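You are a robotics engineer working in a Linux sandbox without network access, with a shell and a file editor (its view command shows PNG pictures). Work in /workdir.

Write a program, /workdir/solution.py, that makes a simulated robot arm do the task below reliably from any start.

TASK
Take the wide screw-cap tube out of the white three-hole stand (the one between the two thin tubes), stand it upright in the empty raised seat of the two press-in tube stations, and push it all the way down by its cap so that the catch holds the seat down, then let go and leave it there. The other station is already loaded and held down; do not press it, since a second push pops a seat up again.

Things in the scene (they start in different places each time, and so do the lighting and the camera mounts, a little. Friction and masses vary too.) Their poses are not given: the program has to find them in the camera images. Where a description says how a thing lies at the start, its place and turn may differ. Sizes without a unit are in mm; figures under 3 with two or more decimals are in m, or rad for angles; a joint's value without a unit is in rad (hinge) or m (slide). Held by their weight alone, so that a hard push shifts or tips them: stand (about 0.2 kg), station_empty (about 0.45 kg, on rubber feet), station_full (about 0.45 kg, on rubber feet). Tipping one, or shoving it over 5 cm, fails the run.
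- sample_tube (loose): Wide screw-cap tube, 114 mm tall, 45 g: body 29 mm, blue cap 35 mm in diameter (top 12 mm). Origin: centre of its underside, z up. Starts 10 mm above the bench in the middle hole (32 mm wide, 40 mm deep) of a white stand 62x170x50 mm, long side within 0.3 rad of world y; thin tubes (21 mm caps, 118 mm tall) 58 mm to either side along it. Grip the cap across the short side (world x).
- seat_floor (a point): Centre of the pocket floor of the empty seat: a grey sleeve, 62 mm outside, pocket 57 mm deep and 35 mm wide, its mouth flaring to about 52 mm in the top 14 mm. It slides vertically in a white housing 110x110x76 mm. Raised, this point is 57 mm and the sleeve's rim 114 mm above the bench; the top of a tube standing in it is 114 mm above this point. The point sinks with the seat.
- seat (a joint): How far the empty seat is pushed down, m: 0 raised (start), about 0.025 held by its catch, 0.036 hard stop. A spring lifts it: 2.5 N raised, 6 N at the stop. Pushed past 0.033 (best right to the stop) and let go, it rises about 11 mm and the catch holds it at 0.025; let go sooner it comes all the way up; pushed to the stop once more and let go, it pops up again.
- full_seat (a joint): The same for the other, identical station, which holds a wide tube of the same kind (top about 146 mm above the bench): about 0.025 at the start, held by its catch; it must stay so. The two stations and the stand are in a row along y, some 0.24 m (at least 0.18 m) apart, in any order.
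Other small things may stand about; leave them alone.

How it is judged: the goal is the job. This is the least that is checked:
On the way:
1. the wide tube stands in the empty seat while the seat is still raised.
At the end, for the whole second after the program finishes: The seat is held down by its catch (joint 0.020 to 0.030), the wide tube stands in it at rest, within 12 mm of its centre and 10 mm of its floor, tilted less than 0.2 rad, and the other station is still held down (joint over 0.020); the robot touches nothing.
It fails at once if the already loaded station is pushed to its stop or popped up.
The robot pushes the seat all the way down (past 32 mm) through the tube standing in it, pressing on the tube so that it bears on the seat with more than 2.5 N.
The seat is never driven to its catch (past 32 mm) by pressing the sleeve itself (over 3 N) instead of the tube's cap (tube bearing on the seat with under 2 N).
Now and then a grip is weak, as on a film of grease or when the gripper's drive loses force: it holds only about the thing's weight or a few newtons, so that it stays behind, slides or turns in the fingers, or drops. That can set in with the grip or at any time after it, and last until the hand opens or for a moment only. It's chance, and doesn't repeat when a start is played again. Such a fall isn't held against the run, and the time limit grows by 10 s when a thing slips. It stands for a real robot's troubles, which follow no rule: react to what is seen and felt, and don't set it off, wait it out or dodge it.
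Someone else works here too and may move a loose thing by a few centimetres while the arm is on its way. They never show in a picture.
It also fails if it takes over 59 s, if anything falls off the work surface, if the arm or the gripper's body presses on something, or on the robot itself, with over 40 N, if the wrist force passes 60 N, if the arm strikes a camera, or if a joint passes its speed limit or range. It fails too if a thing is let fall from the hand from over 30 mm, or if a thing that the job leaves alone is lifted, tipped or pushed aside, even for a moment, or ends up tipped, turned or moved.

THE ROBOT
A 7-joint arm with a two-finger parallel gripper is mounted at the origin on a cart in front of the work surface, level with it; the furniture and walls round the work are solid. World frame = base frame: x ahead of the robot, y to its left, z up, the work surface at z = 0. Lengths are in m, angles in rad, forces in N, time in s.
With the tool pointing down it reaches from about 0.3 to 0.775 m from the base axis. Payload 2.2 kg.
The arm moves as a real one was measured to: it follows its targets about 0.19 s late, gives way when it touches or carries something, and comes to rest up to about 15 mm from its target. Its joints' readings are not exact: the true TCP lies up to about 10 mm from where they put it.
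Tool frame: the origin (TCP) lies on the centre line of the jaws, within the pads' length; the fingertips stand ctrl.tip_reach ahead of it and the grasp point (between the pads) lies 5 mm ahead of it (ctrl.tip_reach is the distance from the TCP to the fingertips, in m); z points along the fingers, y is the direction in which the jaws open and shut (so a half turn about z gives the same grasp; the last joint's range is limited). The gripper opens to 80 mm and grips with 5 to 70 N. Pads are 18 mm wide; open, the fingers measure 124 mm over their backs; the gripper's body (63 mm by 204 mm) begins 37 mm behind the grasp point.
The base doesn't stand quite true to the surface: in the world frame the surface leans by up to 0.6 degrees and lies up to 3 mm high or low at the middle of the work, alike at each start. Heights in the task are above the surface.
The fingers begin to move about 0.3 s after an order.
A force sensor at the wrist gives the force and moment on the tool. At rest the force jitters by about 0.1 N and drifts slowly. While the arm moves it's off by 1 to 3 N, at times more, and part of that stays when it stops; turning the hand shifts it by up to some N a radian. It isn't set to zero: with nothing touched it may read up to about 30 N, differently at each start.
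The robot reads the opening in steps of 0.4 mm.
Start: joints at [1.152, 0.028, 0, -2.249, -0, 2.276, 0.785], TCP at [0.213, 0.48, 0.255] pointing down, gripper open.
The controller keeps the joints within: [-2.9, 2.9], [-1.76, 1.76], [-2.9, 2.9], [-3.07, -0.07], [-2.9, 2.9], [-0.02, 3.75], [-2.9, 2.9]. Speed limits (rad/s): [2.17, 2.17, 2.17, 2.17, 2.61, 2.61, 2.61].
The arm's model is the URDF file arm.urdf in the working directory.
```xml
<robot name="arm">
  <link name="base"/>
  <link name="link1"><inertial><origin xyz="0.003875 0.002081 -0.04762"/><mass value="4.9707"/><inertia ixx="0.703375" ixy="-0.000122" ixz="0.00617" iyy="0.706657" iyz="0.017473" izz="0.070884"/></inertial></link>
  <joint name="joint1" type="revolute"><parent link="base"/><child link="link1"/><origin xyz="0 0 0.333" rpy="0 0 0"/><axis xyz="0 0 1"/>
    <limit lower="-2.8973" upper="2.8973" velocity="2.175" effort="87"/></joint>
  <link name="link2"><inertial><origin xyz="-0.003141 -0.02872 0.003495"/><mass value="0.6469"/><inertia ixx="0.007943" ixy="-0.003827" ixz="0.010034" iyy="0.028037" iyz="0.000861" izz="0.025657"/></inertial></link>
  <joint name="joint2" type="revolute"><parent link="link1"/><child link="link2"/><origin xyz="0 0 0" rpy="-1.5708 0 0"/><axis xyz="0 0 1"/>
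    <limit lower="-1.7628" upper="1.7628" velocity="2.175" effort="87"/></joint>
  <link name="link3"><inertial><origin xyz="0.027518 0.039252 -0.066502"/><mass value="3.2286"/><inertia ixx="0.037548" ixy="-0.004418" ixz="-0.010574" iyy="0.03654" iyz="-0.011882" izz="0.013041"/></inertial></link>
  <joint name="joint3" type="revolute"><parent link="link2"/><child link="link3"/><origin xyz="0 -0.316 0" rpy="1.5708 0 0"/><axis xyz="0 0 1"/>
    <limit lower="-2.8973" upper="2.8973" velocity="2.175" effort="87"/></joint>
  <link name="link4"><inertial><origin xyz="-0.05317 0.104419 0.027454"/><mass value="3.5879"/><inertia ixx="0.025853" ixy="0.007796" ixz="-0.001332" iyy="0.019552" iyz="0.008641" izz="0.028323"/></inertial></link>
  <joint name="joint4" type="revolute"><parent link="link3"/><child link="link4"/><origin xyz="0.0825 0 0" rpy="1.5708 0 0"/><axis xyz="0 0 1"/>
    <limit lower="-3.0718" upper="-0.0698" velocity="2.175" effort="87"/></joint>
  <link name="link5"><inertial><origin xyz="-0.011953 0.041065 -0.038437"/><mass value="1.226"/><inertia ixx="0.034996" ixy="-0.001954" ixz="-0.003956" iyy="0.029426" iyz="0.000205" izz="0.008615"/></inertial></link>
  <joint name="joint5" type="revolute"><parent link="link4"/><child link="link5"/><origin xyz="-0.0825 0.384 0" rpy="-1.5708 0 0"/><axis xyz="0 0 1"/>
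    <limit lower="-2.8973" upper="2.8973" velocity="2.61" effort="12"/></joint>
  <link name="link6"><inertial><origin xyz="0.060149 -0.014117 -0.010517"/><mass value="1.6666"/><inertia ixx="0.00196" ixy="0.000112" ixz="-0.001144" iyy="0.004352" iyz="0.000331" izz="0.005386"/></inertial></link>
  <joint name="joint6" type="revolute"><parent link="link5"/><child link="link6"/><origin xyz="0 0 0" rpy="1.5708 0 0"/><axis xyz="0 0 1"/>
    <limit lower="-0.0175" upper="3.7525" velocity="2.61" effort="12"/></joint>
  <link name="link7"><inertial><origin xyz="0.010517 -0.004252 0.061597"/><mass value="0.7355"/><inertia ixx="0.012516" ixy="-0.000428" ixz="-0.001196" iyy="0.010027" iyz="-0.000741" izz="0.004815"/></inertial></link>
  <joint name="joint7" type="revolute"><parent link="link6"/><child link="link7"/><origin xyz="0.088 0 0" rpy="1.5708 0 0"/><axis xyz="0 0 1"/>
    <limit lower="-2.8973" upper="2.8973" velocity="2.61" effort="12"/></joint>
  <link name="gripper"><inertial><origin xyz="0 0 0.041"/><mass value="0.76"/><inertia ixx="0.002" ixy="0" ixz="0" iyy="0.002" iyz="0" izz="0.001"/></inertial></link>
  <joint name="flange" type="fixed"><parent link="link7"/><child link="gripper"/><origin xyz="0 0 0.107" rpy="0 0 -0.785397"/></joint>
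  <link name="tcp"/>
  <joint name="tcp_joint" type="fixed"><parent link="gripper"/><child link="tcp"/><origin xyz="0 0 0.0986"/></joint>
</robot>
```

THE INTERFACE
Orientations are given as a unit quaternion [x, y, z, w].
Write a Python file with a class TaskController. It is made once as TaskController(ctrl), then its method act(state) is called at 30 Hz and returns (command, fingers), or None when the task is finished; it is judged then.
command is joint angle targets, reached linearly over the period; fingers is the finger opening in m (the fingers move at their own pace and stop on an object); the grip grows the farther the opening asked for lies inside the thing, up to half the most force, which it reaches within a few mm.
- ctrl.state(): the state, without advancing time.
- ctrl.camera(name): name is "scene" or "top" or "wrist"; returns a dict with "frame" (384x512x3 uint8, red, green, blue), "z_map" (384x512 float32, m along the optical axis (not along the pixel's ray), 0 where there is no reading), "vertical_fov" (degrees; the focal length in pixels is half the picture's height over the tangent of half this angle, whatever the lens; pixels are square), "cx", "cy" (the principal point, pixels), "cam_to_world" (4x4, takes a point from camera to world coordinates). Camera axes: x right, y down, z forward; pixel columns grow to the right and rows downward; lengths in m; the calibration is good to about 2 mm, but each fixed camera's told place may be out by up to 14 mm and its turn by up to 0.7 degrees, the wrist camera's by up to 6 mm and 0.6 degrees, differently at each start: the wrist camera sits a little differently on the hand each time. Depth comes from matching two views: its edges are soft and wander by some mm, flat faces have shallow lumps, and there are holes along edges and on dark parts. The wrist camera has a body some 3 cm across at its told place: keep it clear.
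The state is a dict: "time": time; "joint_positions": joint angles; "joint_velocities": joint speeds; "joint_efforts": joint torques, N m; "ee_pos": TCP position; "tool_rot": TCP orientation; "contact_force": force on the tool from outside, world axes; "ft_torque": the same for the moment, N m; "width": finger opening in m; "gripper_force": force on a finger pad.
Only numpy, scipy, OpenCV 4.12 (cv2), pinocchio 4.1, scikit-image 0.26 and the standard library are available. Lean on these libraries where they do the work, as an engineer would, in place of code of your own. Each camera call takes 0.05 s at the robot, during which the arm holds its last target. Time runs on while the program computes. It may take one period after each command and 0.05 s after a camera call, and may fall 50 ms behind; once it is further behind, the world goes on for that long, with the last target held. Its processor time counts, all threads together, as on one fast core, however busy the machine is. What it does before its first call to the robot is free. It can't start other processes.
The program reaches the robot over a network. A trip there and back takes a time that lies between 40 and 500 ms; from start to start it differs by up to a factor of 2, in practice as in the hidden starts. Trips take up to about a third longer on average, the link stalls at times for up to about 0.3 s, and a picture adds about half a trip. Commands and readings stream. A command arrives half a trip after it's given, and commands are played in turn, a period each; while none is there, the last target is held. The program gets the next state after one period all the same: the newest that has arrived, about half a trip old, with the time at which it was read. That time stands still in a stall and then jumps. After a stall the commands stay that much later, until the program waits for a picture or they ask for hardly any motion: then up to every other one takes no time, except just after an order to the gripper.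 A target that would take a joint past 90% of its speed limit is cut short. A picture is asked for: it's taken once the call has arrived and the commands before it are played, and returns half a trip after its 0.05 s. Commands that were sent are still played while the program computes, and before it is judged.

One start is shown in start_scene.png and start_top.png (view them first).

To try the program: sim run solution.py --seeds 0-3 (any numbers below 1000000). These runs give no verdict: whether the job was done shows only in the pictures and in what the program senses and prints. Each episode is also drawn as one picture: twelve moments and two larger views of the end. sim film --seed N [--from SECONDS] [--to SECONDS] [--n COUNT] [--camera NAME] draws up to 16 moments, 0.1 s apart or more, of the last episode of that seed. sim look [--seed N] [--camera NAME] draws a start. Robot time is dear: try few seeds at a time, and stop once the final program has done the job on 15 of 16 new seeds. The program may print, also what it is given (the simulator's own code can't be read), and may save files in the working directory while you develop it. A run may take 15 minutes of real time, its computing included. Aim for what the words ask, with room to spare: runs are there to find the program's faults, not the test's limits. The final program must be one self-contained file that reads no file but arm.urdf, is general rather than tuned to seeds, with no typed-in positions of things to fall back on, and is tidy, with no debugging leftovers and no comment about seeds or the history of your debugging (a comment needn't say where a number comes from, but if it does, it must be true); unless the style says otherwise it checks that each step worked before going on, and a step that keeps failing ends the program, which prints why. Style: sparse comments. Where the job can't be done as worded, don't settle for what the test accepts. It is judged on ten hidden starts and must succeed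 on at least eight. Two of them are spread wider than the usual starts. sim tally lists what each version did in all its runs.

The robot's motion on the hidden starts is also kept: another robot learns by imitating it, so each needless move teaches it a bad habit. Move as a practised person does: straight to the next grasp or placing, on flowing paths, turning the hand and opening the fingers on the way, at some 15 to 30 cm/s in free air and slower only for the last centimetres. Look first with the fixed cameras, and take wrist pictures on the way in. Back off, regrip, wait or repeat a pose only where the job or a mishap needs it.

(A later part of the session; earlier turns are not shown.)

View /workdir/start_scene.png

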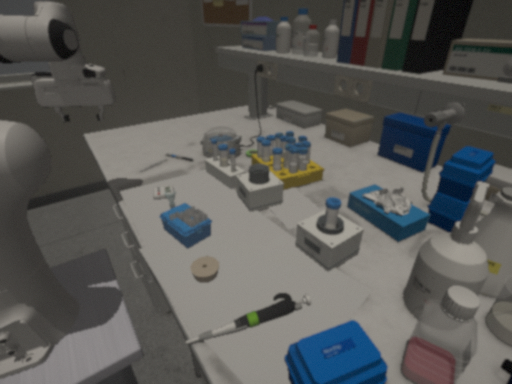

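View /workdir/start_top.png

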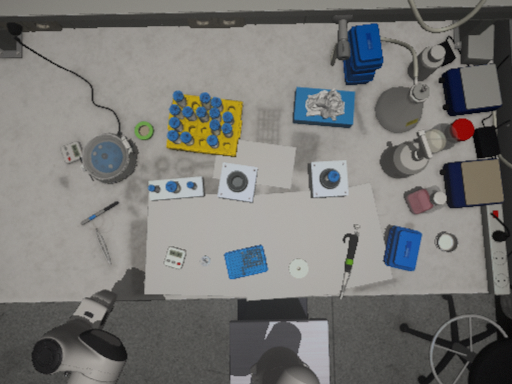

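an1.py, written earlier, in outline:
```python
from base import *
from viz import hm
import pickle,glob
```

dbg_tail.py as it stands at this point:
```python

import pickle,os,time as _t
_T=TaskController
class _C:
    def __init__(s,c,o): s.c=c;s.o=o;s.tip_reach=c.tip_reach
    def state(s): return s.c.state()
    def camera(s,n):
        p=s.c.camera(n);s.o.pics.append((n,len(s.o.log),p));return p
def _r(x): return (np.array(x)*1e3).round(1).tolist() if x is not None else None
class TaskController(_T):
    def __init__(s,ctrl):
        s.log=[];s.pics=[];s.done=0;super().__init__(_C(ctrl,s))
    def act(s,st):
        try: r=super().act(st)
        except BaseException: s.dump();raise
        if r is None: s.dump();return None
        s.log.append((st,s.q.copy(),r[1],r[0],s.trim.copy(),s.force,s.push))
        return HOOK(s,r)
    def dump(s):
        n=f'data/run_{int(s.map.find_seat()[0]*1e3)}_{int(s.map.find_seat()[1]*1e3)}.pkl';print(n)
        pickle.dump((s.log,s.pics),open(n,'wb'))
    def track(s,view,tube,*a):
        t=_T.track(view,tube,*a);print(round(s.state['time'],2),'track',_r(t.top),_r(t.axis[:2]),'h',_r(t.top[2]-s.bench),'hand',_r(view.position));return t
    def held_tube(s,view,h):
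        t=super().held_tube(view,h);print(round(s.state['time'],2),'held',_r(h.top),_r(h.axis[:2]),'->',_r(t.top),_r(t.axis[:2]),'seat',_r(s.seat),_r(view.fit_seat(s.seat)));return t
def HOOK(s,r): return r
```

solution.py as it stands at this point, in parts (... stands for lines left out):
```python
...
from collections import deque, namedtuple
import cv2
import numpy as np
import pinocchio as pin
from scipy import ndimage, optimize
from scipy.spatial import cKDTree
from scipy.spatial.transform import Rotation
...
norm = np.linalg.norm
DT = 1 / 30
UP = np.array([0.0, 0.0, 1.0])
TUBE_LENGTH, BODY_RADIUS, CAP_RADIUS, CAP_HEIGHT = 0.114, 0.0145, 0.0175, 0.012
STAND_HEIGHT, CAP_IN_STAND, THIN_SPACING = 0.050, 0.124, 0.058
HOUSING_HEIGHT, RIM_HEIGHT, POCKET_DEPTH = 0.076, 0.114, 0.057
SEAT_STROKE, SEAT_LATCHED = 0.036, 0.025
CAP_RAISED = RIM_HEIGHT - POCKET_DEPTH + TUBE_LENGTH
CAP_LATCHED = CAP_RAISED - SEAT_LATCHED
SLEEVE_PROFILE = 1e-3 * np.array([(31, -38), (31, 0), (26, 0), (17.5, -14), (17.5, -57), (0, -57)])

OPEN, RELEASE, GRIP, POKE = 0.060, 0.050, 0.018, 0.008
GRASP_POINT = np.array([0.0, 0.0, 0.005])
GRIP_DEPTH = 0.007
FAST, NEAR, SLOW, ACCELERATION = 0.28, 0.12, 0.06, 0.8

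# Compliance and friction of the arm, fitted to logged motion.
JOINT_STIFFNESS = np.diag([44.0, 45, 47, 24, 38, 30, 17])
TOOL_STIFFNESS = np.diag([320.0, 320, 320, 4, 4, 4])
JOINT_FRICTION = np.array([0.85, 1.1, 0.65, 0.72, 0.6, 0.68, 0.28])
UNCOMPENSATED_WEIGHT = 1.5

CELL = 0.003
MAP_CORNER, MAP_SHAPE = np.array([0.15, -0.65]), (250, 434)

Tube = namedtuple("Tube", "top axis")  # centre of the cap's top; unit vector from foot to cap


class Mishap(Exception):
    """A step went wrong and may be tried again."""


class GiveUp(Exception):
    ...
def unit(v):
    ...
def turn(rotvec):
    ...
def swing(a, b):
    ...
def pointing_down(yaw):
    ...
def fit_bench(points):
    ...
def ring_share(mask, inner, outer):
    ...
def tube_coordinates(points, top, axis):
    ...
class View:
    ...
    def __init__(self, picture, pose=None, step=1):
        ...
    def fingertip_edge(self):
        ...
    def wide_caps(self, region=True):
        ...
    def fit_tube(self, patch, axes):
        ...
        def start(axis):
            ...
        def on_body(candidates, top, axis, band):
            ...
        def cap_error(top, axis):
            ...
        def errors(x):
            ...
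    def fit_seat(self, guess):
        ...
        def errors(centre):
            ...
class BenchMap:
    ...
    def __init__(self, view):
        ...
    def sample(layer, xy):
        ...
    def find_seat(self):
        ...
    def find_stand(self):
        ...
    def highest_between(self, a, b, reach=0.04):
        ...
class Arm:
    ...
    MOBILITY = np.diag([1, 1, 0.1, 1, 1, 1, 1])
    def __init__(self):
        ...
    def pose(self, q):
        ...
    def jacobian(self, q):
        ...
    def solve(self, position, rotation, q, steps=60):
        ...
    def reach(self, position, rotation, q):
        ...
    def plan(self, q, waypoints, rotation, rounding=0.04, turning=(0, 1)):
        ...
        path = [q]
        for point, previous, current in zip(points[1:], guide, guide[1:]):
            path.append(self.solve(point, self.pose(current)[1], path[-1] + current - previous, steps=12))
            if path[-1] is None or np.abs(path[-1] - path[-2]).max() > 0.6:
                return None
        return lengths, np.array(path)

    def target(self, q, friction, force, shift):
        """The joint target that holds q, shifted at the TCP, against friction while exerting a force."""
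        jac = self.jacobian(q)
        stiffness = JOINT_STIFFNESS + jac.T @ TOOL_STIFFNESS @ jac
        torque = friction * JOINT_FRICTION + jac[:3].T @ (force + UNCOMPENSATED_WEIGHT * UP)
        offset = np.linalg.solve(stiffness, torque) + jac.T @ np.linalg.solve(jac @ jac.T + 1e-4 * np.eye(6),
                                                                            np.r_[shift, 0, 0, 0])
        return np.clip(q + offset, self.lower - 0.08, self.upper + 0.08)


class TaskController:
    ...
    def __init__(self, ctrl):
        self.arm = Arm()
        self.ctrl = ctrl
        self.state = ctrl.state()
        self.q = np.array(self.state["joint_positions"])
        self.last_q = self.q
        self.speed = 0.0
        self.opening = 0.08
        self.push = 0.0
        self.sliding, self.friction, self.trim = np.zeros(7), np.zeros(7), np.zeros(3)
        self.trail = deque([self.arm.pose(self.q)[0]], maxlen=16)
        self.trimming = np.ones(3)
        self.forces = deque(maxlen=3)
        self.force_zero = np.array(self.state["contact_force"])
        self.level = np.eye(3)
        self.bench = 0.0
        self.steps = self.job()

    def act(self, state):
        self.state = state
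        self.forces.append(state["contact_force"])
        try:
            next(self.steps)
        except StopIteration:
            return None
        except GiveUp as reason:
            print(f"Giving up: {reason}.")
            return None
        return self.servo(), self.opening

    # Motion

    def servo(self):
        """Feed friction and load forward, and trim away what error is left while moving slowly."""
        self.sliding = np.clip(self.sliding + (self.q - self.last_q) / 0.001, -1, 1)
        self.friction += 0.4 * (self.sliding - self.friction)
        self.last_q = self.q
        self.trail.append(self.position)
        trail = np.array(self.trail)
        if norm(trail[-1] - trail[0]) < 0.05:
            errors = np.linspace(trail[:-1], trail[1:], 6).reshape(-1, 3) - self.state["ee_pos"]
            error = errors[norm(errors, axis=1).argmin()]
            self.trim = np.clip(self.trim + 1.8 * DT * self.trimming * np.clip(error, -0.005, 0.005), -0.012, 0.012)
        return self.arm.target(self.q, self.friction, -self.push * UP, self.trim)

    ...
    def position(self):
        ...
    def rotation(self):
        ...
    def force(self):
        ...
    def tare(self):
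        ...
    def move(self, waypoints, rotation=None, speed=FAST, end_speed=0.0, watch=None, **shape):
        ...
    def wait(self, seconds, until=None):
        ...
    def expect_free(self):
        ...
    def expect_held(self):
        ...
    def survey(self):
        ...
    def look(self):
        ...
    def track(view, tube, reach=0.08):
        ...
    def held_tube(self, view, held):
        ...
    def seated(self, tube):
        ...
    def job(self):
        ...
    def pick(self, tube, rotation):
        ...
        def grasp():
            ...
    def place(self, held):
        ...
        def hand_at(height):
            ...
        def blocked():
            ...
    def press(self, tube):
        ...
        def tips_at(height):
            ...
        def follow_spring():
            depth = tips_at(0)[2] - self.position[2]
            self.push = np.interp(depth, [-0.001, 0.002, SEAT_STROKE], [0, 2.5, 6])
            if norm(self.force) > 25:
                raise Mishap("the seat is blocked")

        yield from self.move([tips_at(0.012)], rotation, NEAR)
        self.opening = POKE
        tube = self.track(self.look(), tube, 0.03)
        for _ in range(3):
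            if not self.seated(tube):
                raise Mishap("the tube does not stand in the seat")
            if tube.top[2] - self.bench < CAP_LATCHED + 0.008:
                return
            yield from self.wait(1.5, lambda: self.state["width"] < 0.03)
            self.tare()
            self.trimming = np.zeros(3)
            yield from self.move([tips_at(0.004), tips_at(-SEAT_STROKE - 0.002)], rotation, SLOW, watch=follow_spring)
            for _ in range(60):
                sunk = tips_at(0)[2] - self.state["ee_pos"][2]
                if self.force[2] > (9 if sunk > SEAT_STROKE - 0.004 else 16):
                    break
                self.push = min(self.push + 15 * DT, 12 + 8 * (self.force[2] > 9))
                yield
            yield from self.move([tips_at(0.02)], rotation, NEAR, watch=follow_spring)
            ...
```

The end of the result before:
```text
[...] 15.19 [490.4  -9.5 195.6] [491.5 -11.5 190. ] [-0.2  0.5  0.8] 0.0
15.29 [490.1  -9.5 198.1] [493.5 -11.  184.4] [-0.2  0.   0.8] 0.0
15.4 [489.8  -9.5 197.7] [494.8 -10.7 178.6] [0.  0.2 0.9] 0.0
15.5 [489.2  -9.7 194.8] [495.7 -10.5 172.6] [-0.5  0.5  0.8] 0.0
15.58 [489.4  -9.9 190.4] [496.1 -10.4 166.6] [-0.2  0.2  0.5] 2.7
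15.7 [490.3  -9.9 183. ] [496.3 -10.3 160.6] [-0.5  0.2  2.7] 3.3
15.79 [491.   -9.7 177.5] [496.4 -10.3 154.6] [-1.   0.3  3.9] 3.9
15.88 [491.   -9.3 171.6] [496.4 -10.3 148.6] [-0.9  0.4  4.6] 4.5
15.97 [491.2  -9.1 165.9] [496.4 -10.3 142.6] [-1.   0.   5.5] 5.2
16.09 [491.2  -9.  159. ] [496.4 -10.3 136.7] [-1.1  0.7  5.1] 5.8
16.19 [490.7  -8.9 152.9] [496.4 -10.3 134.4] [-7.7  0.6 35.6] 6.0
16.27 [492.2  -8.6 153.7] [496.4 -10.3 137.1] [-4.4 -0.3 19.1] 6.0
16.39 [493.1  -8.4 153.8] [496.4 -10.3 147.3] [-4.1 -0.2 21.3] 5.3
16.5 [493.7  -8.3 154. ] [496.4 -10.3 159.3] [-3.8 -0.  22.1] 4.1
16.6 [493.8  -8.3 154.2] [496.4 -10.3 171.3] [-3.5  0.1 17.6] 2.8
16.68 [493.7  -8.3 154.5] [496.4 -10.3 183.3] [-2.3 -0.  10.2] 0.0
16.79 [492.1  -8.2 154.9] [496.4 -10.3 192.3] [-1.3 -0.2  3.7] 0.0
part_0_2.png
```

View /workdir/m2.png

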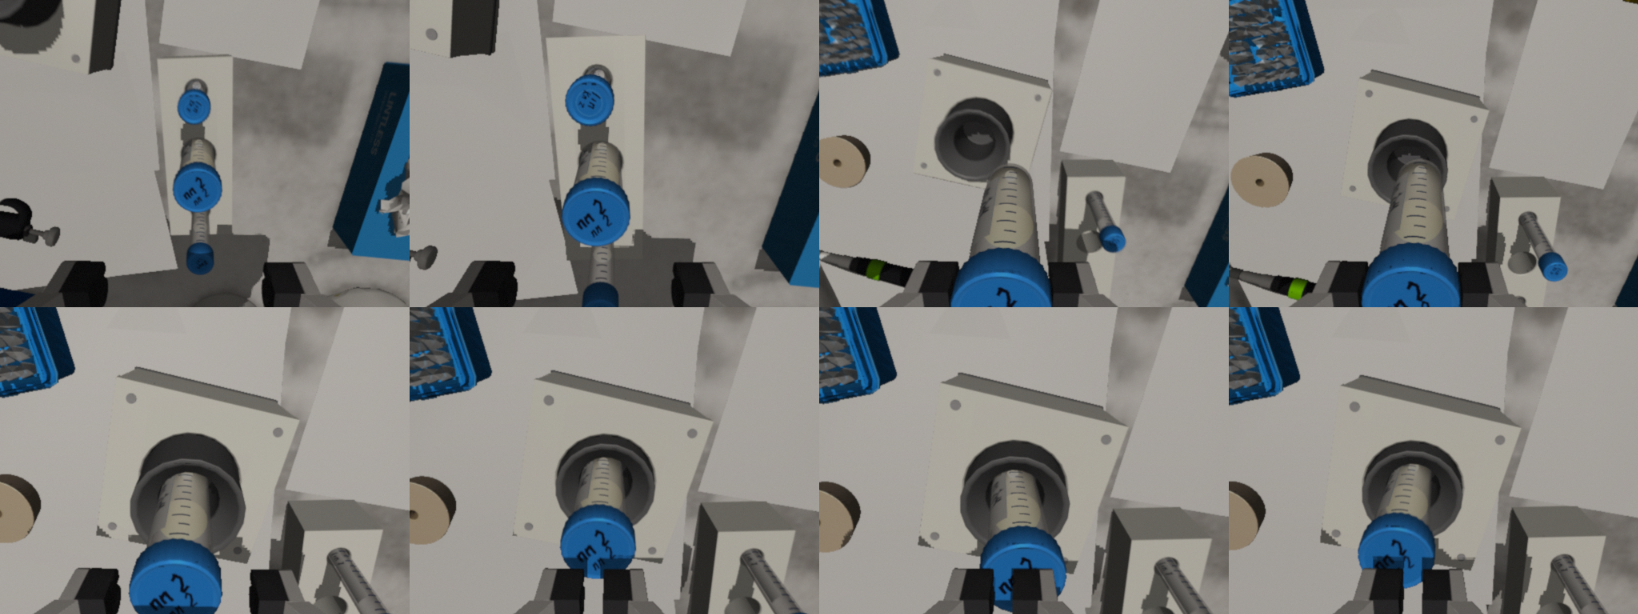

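```bash
cd /workdir; cat > ident.py <<'E'
from an1 import *
np.set_printoptions(precision=3)
D=[]
for f in sorted(glob.glob('data/exp1*')+glob.glob('data/run*')):
    log,pics=pickle.load(open(f,'rb'))
    g=lambda k:np.array([l[0][k] for l in log])
    t,Q,V,T,F=g('time'),g('joint_positions'),g('joint_velocities'),g('joint_efforts'),g('contact_force')
    C=np.array([l[3] if len(l)>3 else l[1] for l in log])
    G=np.array([pin.computeGeneralizedGravity(arm.model,arm.data,q).copy() for q in Q]);J=np.array([arm.jac(q) for q in Q])
    br=sorted(set([0]+[p[1] for p in pics]+[len(t)]))
    for a,b in zip(br,br[1:]):
        idx=np.array([i for i in range(max(a,1),b) if t[i]>t[i-1]])
        if len(idx)<5: continue
        for w in np.array_split(idx,max(1,len(idx)//14)):
            # nominal fractional command index from the state's time stamp
            lead=np.median(w-t[w]*30)
            D.append(dict(u=t[w]*30+lead,lo=max(a-1,0),C=C,Q=Q[w],V=V[w],y=(T-G)[w],JL=J[w,:3].transpose(0,2,1)@J[w,:3],JR=J[w,3:].transpose(0,2,1)@J[w,3:]))
def rows(d,s):
    u=np.maximum(d['u']-s,d['lo']);e=np.column_stack([np.interp(u,np.arange(len(d['C'])),c) for c in d['C'].T])-d['Q'];v=-d['V'];I=np.eye(7)
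    return np.concatenate([e[:,:,None]*I,d['JL']@e[...,None],d['JR']@e[...,None],v[:,:,None]*I,d['JL']@v[...,None],d['JR']@v[...,None],np.tile(I,(len(u),1,1))],2).reshape(-1,25)
x=np.r_[44,45,47,24,38,30,17,316,4,4,6,5,5,3,2,1,37,2,np.zeros(7)]
S=np.arange(1,14,.25);R=[[rows(d,s) for s in S] for d in D]
for it in range(25):
    k=[np.argmin([np.abs(A@x-d['y'].ravel()).sum() for A in r]) for d,r in zip(D,R)]
    A=np.vstack([r[i] for r,i in zip(R,k)]);y=np.hstack([d['y'].ravel() for d in D])
    w=1/np.sqrt(1+((A@x-y)/.1)**2);x=np.linalg.lstsq(A*w[:,None],y*w,rcond=None)[0]
print('K',x[:9],'\nD',x[9:18],'\noff',x[18:],np.median(np.abs(A@x-y).reshape(-1,7),0));print(S[k][-60:])
A=[];y=[]
for f in sorted(glob.glob('data/exp1*')+glob.glob('data/run*')):
    log,pics=pickle.load(open(f,'rb'));g=lambda k:np.array([l[0][k] for l in log])
    t,Q,V,T,F=g('time'),g('joint_positions'),g('joint_velocities'),g('joint_efforts'),g('contact_force')
    k=np.r_[True,np.diff(t)>0]&(np.linalg.norm(F-F[0],axis=1)<2.5);t,Q,V,T=t[k],Q[k],V[k],T[k]
    Ac=np.gradient(V,t,axis=0);R=T-np.array([pin.rnea(arm.model,arm.data,*z).copy() for z in zip(Q,V,Ac)])-x[18:]
    good=np.r_[False,(t[2:]-t[:-2])<.09,False]
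    A.append(np.stack([V,Ac,np.array([arm.jac(q)[2] for q in Q]),R],-1)[good])
A=np.vstack(A);ims=[]
for j in range(7):
    a=A[:,j];m=abs(a[:,0])>.012;X=np.c_[np.sign(a[m,0]),a[m,:3],np.ones(m.sum())]
    if j in(0,2,4,6):X[:,3]=0
    else: X[:,4]=0
    o=optimize.least_squares(lambda p:X@p-a[m,3],np.zeros(5),loss='soft_l1',f_scale=.05);print(j+1,m.sum(),'coul,visc,arm,load,const',o.x,np.median(abs(o.fun)))
    im=np.full((400,400,3),255,'u1');im[200]=im[:,200]=200;im[np.clip(200-a[:,3]*70,0,399).astype(int),np.clip(200+np.sign(a[:,0])*np.sqrt(abs(a[:,0]))*250,0,399).astype(int)]=0;ims.append(im)
cv2.imwrite('m.png',np.vstack([np.hstack(ims[:4]),np.hstack(ims[4:]+ims[:1])]))
E
python3 ident.py
```

View /workdir/m.png

```text
K [ 44.215  42.72   46.512  21.859  35.009  27.304  11.075 337.04    8.405] 
D [ 6.072  7.772  5.058  5.247  4.191  3.393  1.239 30.739  1.364] 
off [-0.157 -0.086 -0.14  -0.255 -0.056 -0.052 -0.023] [0.078 0.046 0.071 0.064 0.03  0.074 0.025]
[ 6.25  5.    5.25  5.    6.75  5.25  5.25  5.5   5.25  5.25  5.25  5.5   7.5   6.25  6.25  6.25  6.5   7.25  7.    7.5   7.5   7.5   7.25  6.75  7.    7.    7.5   7.25  7.5   5.    7.    7.25  7.75
 10.    7.75  7.5   7.5   7.75  7.    7.    7.    7.75  7.    7.5   7.75  5.25  5.5   5.75  6.25  5.5   5.25  5.25  5.5   5.25  5.    5.25  5.25  5.25  5.25  5.25]
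1 712 coul,visc,arm,load,const [0.858 0.139 0.157 0.    0.096] 0.11361781977838509
2 942 coul,visc,arm,load,const [1.136 0.003 0.173 1.739 0.   ] 0.1649085089179707
3 642 coul,visc,arm,load,const [ 0.769 -0.502  0.013  0.     0.025] 0.1082879865159197
4 826 coul,visc,arm,load,const [0.772 0.015 0.103 1.71  0.   ] 0.06975628977779127
5 208 coul,visc,arm,load,const [ 0.786 -0.04   0.103  0.    -0.072] 0.02138966342343812
6 767 coul,visc,arm,load,const [ 0.749 -0.066  0.043  1.351  0.   ] 0.032446853583475765
7 588 coul,visc,arm,load,const [0.307 0.023 0.041 0.    0.019] 0.012316654238468255
```

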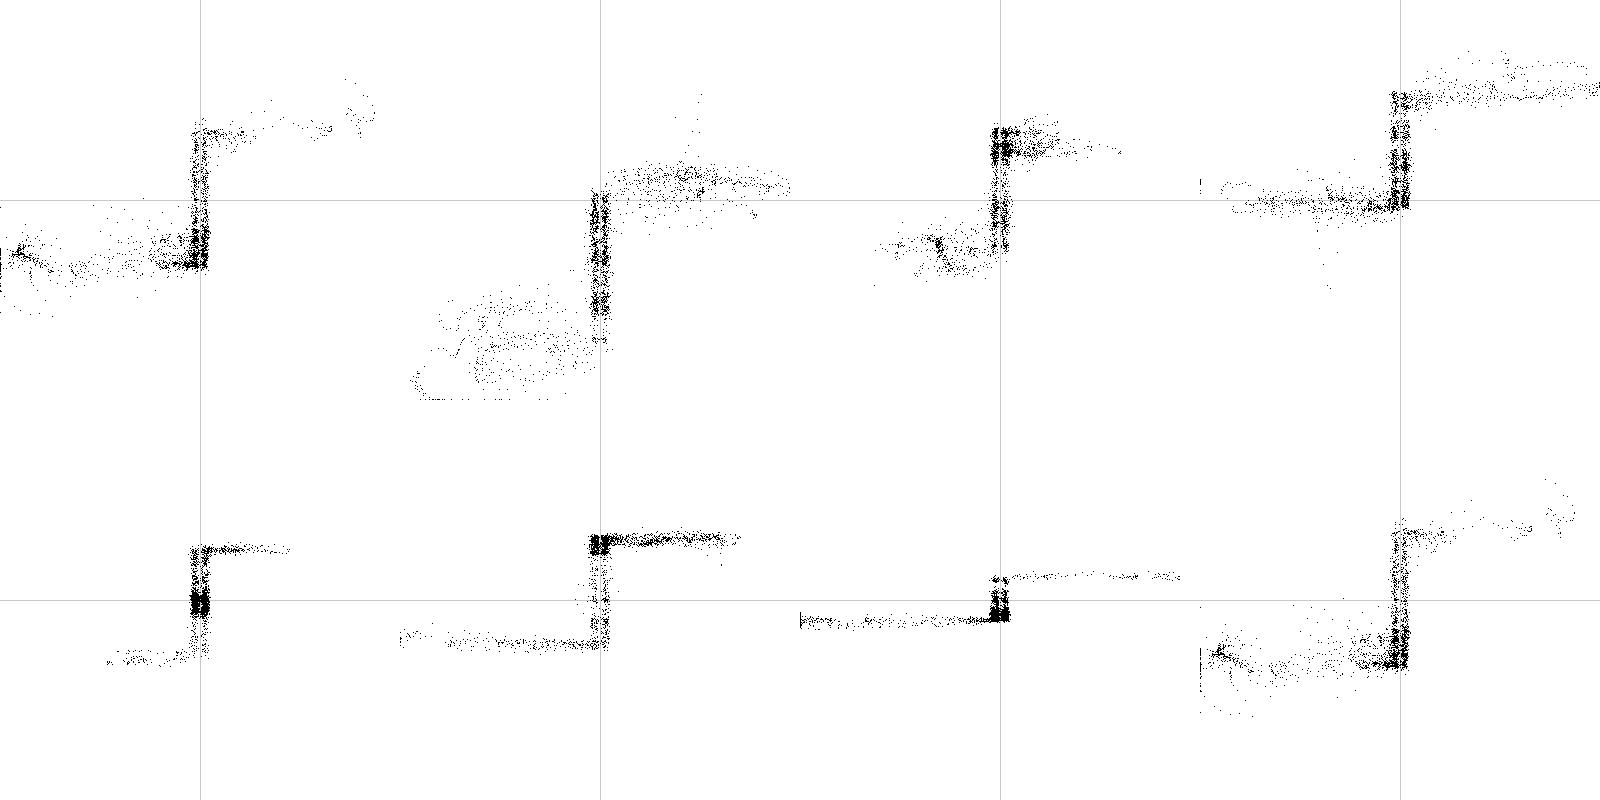

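```bash
cd /workdir; cat > ident2.py <<'E'
from an1 import *
np.set_printoptions(precision=3)
A=[]
for n,f in enumerate(sorted(glob.glob('data/exp1*')+glob.glob('data/run*'))):
    log,pics=pickle.load(open(f,'rb'));g=lambda k:np.array([l[0][k] for l in log])
    t,Q,V,T,F=g('time'),g('joint_positions'),g('joint_velocities'),g('joint_efforts'),g('contact_force')
    G=np.array([pin.computeGeneralizedGravity(arm.model,arm.data,q).copy() for q in Q]);off=(T-G)[0];print(off)
    k=np.r_[True,np.diff(t)>0]&(np.linalg.norm(F-F[0],axis=1)<2.5)&(g('gripper_force')<1);t,Q,V,T,G=t[k],Q[k],V[k],T[k],G[k]
    Ac=np.gradient(V,t,axis=0);R=T-np.array([pin.rnea(arm.model,arm.data,*z).copy() for z in zip(Q,V,Ac)])
    good=np.r_[False,(t[2:]-t[:-2])<.09,False]
    A.append(np.stack([V,Ac,np.array([arm.jac(q)[2] for q in Q]),G,R,G*0+n,Q],-1)[good])
A=np.vstack(A);ims=[]
for j in range(7):
    a=A[:,j];a=a[abs(a[:,0])>.012];s=np.sign(a[:,0]);X=np.c_[s,s*abs(a[:,3]),a[:,1],a[:,3],s*0+1]
    o=optimize.least_squares(lambda p:np.r_[X@p-a[:,4],p*.01],np.zeros(5),loss='soft_l1',f_scale=.05);print(j+1,'coul,coul*g,arm,g,const',o.x,np.median(abs(o.fun)))
    for row,xx in enumerate((a[:,3],a[:,6])):
        im=np.full((400,400,3),255,'u1');im[200]=200
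        for u,v,n in zip((xx-xx.min())/(np.ptp(xx)+1e-9)*399,200-(a[:,4]-o.x[2]*a[:,1])*65,a[:,5]): cv2.circle(im,(int(u),int(v)),1,[(0,0,255),(0,150,0),(255,0,0),(0,150,200),(200,0,200),(150,150,0),(0,0,0)][int(n)%7])
        if j<4: ims.append(im)
cv2.imwrite('m.png',np.vstack([np.hstack(ims[::2]),np.hstack(ims[1::2])]))
E
python3 ident2.py
```

View /workdir/m.png

```text
[ 0.1   -0.067  0.106 -0.106 -0.033 -0.049  0.012]
[ 0.082 -0.102  0.087 -0.106 -0.02  -0.032 -0.001]
[ 0.091 -0.108  0.106 -0.139 -0.024 -0.065  0.036]
[ 0.075 -0.087  0.105 -0.11  -0.016 -0.061  0.027]
[ 0.075 -0.085  0.084 -0.11  -0.01  -0.059  0.005]
[ 0.078 -0.066  0.115 -0.084  0.003 -0.053  0.027]
1 coul,coul*g,arm,g,const [ 0.884  0.     0.134  0.    -0.088] 0.10068042219551265
2 coul,coul*g,arm,g,const [ 0.257  0.028  0.161  0.024 -0.204] 0.056939692423848776
3 coul,coul*g,arm,g,const [ 0.685  0.349 -0.027  0.275 -0.132] 0.07435297749796277
4 coul,coul*g,arm,g,const [ 0.424  0.016  0.121  0.099 -1.621] 0.043038006375826665
5 coul,coul*g,arm,g,const [ 0.424  0.628  0.073 -0.772  0.309] 0.019240758776387423
6 coul,coul*g,arm,g,const [ 0.271  0.199  0.053 -0.747  1.792] 0.023728420264521155
7 coul,coul*g,arm,g,const [ 0.32  -3.633  0.038 -0.249 -0.008] 0.013235922158998492
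```

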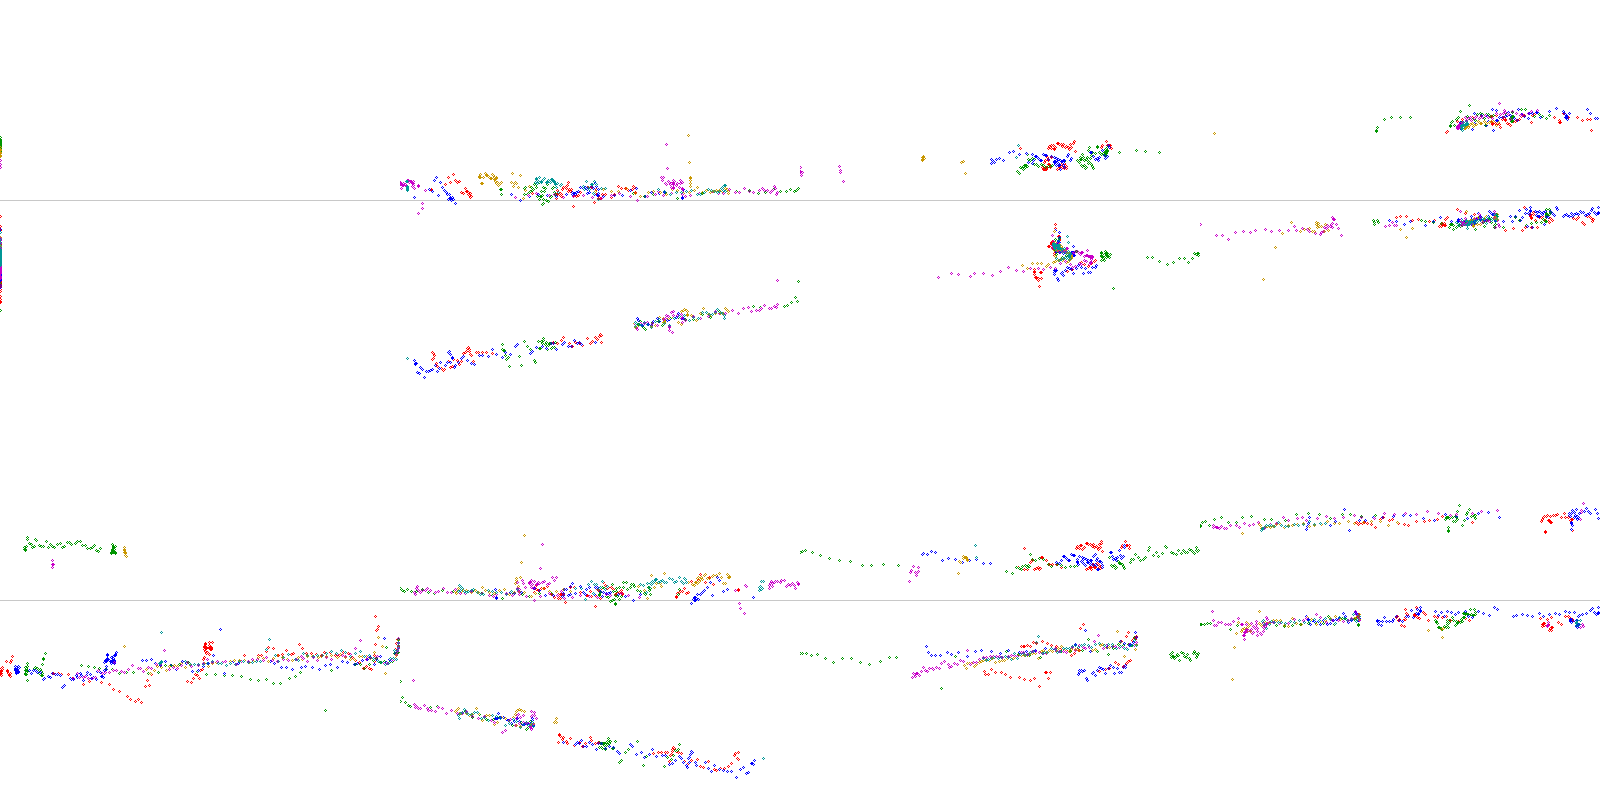

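```bash
cd /workdir; python3 - <<'E'
s=open('solution.py').read()
a=s.index('# Compliance and friction');b=s.index('CELL = ')
s=s[:a]+'''# Compliance and friction of the arm, fitted to logged motion.
JOINT_STIFFNESS = np.diag([44.2, 42.7, 46.5, 21.9, 35.0, 27.3, 11.1])
JOINT_DAMPING = np.diag([6.1, 7.8, 5.1, 5.2, 4.2, 3.4, 1.2])
TOOL_STIFFNESS = np.diag([337.0] * 3 + [8.4] * 3)
TOOL_DAMPING = np.diag([31.0] * 3 + [1.4] * 3)
ROTOR_INERTIA = np.array([0.15, 0.16, 0.1, 0.11, 0.08, 0.05, 0.04])
FRICTION = np.array([0.86, 0.26, 0.70, 0.42, 0.72, 0.73, 0.30])
FRICTION_PER_LOAD = np.array([0, 0.028, 0, 0.016, 0, 0, 0])
UNCOMPENSATED_WEIGHT = 1.7

'''+s[b:]
a=s.index('    def target(self');b=s.index('class TaskController')
s=s[:a]+'''    def target(self, q, velocity, acceleration, sliding, force):
        """The joint target that makes the compliant arm move so while exerting a force."""
        jac = self.jacobian(q)
        gravity = pin.computeGeneralizedGravity(self.model, self.data, q).copy()
        torque = (pin.rnea(self.model, self.data, q, velocity, acceleration) - gravity + ROTOR_INERTIA * acceleration
                  + (JOINT_DAMPING + jac.T @ TOOL_DAMPING @ jac) @ velocity
                  + sliding * (FRICTION + FRICTION_PER_LOAD * np.abs(gravity))
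                  + jac[:3].T @ (force + UNCOMPENSATED_WEIGHT * UP))
        offset = np.linalg.solve(JOINT_STIFFNESS + jac.T @ TOOL_STIFFNESS @ jac, torque)
        return np.clip(q + offset, self.lower - 0.08, self.upper + 0.08)


class Servo:
    """Smooths the planned motion, feeds the arm's dynamics forward and trims away the error that is left."""

    BANDWIDTH = 12.0

    def __init__(self, arm, q):
        self.arm = arm
        self.q, self.velocity, self.sliding = q.copy(), np.zeros(7), np.zeros(7)
        self.trim = np.zeros(3)
        self.trail = deque([arm.pose(q)[0]] * 12, maxlen=12)

    def advance(self, goal):
        before = self.q, self.velocity
        for _ in range(4):
            pull = self.BANDWIDTH ** 2 * (goal - self.q) - 2 * self.BANDWIDTH * self.velocity
            self.velocity = self.velocity + pull * DT / 4
            self.q = self.q + self.velocity * DT / 4
        self.sliding = np.clip(self.sliding + np.clip((self.q - before[0]) / 0.0003, -0.7, 0.7), -1, 1)
        self.trail.append(self.arm.pose(self.q)[0] - self.trim)
        return (self.velocity - before[1]) / DT

    def step(self, q, measured, force, trimming):
        trail = np.array(self.trail)
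        if trimming and norm(trail[-1] - trail[0]) < 0.04 and norm((trail[-1] - trail[0])[:2]) < 0.006:
            errors = np.linspace(trail[:-1], trail[1:], 6).reshape(-1, 3) - measured
            error = errors[norm(errors, axis=1).argmin()]
            error = np.clip(error - np.clip(error, -0.0004, 0.0004), -0.004, 0.004)
            self.trim = np.clip(self.trim + 1.2 * DT * error, -0.01, 0.01)
        else:
            self.trim *= 0.97
        jac = self.arm.jacobian(q)
        goal = q + jac.T @ np.linalg.solve(jac @ jac.T + 1e-4 * np.eye(6), np.r_[self.trim, 0, 0, 0])
        acceleration = self.advance(goal)
        return self.arm.target(self.q, self.velocity, acceleration, self.sliding, force)


'''+s[b:]
a=s.index('    def servo(self)');b=s.index('    @property')
s=s[:a]+s[b:]
s=s.replace('''        self.last_q = self.q
        self.speed''','''        self.servo = Servo(self.arm, self.q)
        self.speed''')
a=s.index('        self.sliding, self.friction');b=s.index('        self.forces = ')
s=s[:a]+'        self.trimming = True\n'+s[b:]
s=s.replace('return self.servo(), self.opening','return self.servo.step(self.q, state["ee_pos"], -self.push * UP, self.trimming), self.opening')
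s=s.replace('self.trimming = np.zeros(3)','self.trimming = False').replace('self.trimming = np.ones(3)','self.trimming = True')
open('solution.py','w').write(s)
E
sed -i 's/s.trim.copy()/s.servo.trim.copy()/' dbg_tail.py
cat > lsim.py <<'E'
from an1 import plot
import numpy as np,pinocchio as pin,sys
import solution as S
from collections import deque
def run(seat,start,err,rng,vins=.05,lat=4):
    arm=S.Arm();R=S.pointing_down(1.7);q=arm.reach(np.r_[start,.125],R,np.array([0,.3,0,-2.2,0,2.5,-.8]))
    class C:
        def state(s): return dict(joint_positions=q,contact_force=np.zeros(3))
    T=S.TaskController(C());flag=[0]
    def job():
        h=np.r_[seat+rng.normal(0,.012,2),.26]
        yield from T.move([np.r_[start,.28],np.r_[h[:2],.28],h],R,end_speed=.06);flag[0]=1;yield
        yield from T.move([np.r_[seat,.244]],R,.12,end_speed=.03);flag[0]=1;yield
        yield from T.move([np.r_[seat,.234],np.r_[seat,.171]],R,vins)
        yield from T.wait(.8)
    T.steps=job();v=np.zeros(7);ks=1+err*rng.normal(size=7)*.5;fs=1+err*rng.normal(size=7);kd=1+err*rng.normal(size=7);cmds=deque([q]*lat);last=q;out=[];hold=0;c=q
    while 1:
        if hold: hold-=1
        else:
            c=T.act(dict(ee_pos=arm.pose(q)[0],contact_force=np.zeros(3)))
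            if c is None:break
            c=c[0]
            if flag[0]: hold=7;flag[0]=0
        cmds.append(c);nx=cmds.popleft();J=arm.jacobian(q)
        K=S.JOINT_STIFFNESS*ks+J.T@S.TOOL_STIFFNESS@J;D=S.JOINT_DAMPING*kd+J.T@S.TOOL_DAMPING@J
        M=pin.crba(arm.model,arm.data,q);M=np.triu(M)+np.triu(M,1).T+np.diag(S.ROTOR_INERTIA);g=pin.computeGeneralizedGravity(arm.model,arm.data,q)
        f=(S.FRICTION+S.FRICTION_PER_LOAD*abs(g))*fs;h=1/30/6;A=M+h*D
        for k in range(6):
            b=M@v+h*(K@(last+(nx-last)*(k+1)/6-q)-J[2]*2.1)
            for it in range(6):
                for j in range(7):
                    r=b[j]-A[j]@v+A[j,j]*v[j];v[j]=np.sign(r)*max(abs(r)-h*f[j],0)/A[j,j]
            q=q+h*v
        last=nx;p,r=arm.pose(q);out.append(np.r_[p+r[:,2]*.11-np.r_[seat,.114],np.linalg.norm(J[:3]@v),T.servo.trim])
    return np.array(out)*1e3
if __name__=='__main__':
  for err in (0,.1):
    rng=np.random.default_rng(0);E=[]
    for n in range(10):
        o=run(np.array([rng.uniform(.45,.62),rng.uniform(-.25,.3)]),np.array([.55,rng.choice([-.3,.35])]),err,rng)
        i=np.flatnonzero(o[:,2]>-12)[-1];E.append(np.linalg.norm(o[i,:2]))
    print(err,np.round(E,1))
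  plot([('xy',o[:,:2].clip(-8,8)),('z',o[:,2]),('v',o[:,3]),('trim',o[:,4:])],'m.png')
E
python3 lsim.py
```

View /workdir/m.png

```text
0 [0.4 0.3 0.7 0.4 0.7 0.4 0.3 0.6 0.4 0.4]
0.1 [0.8 0.5 1.2 0.7 1.1 0.  1.3 0.9 1.  0.7]
```

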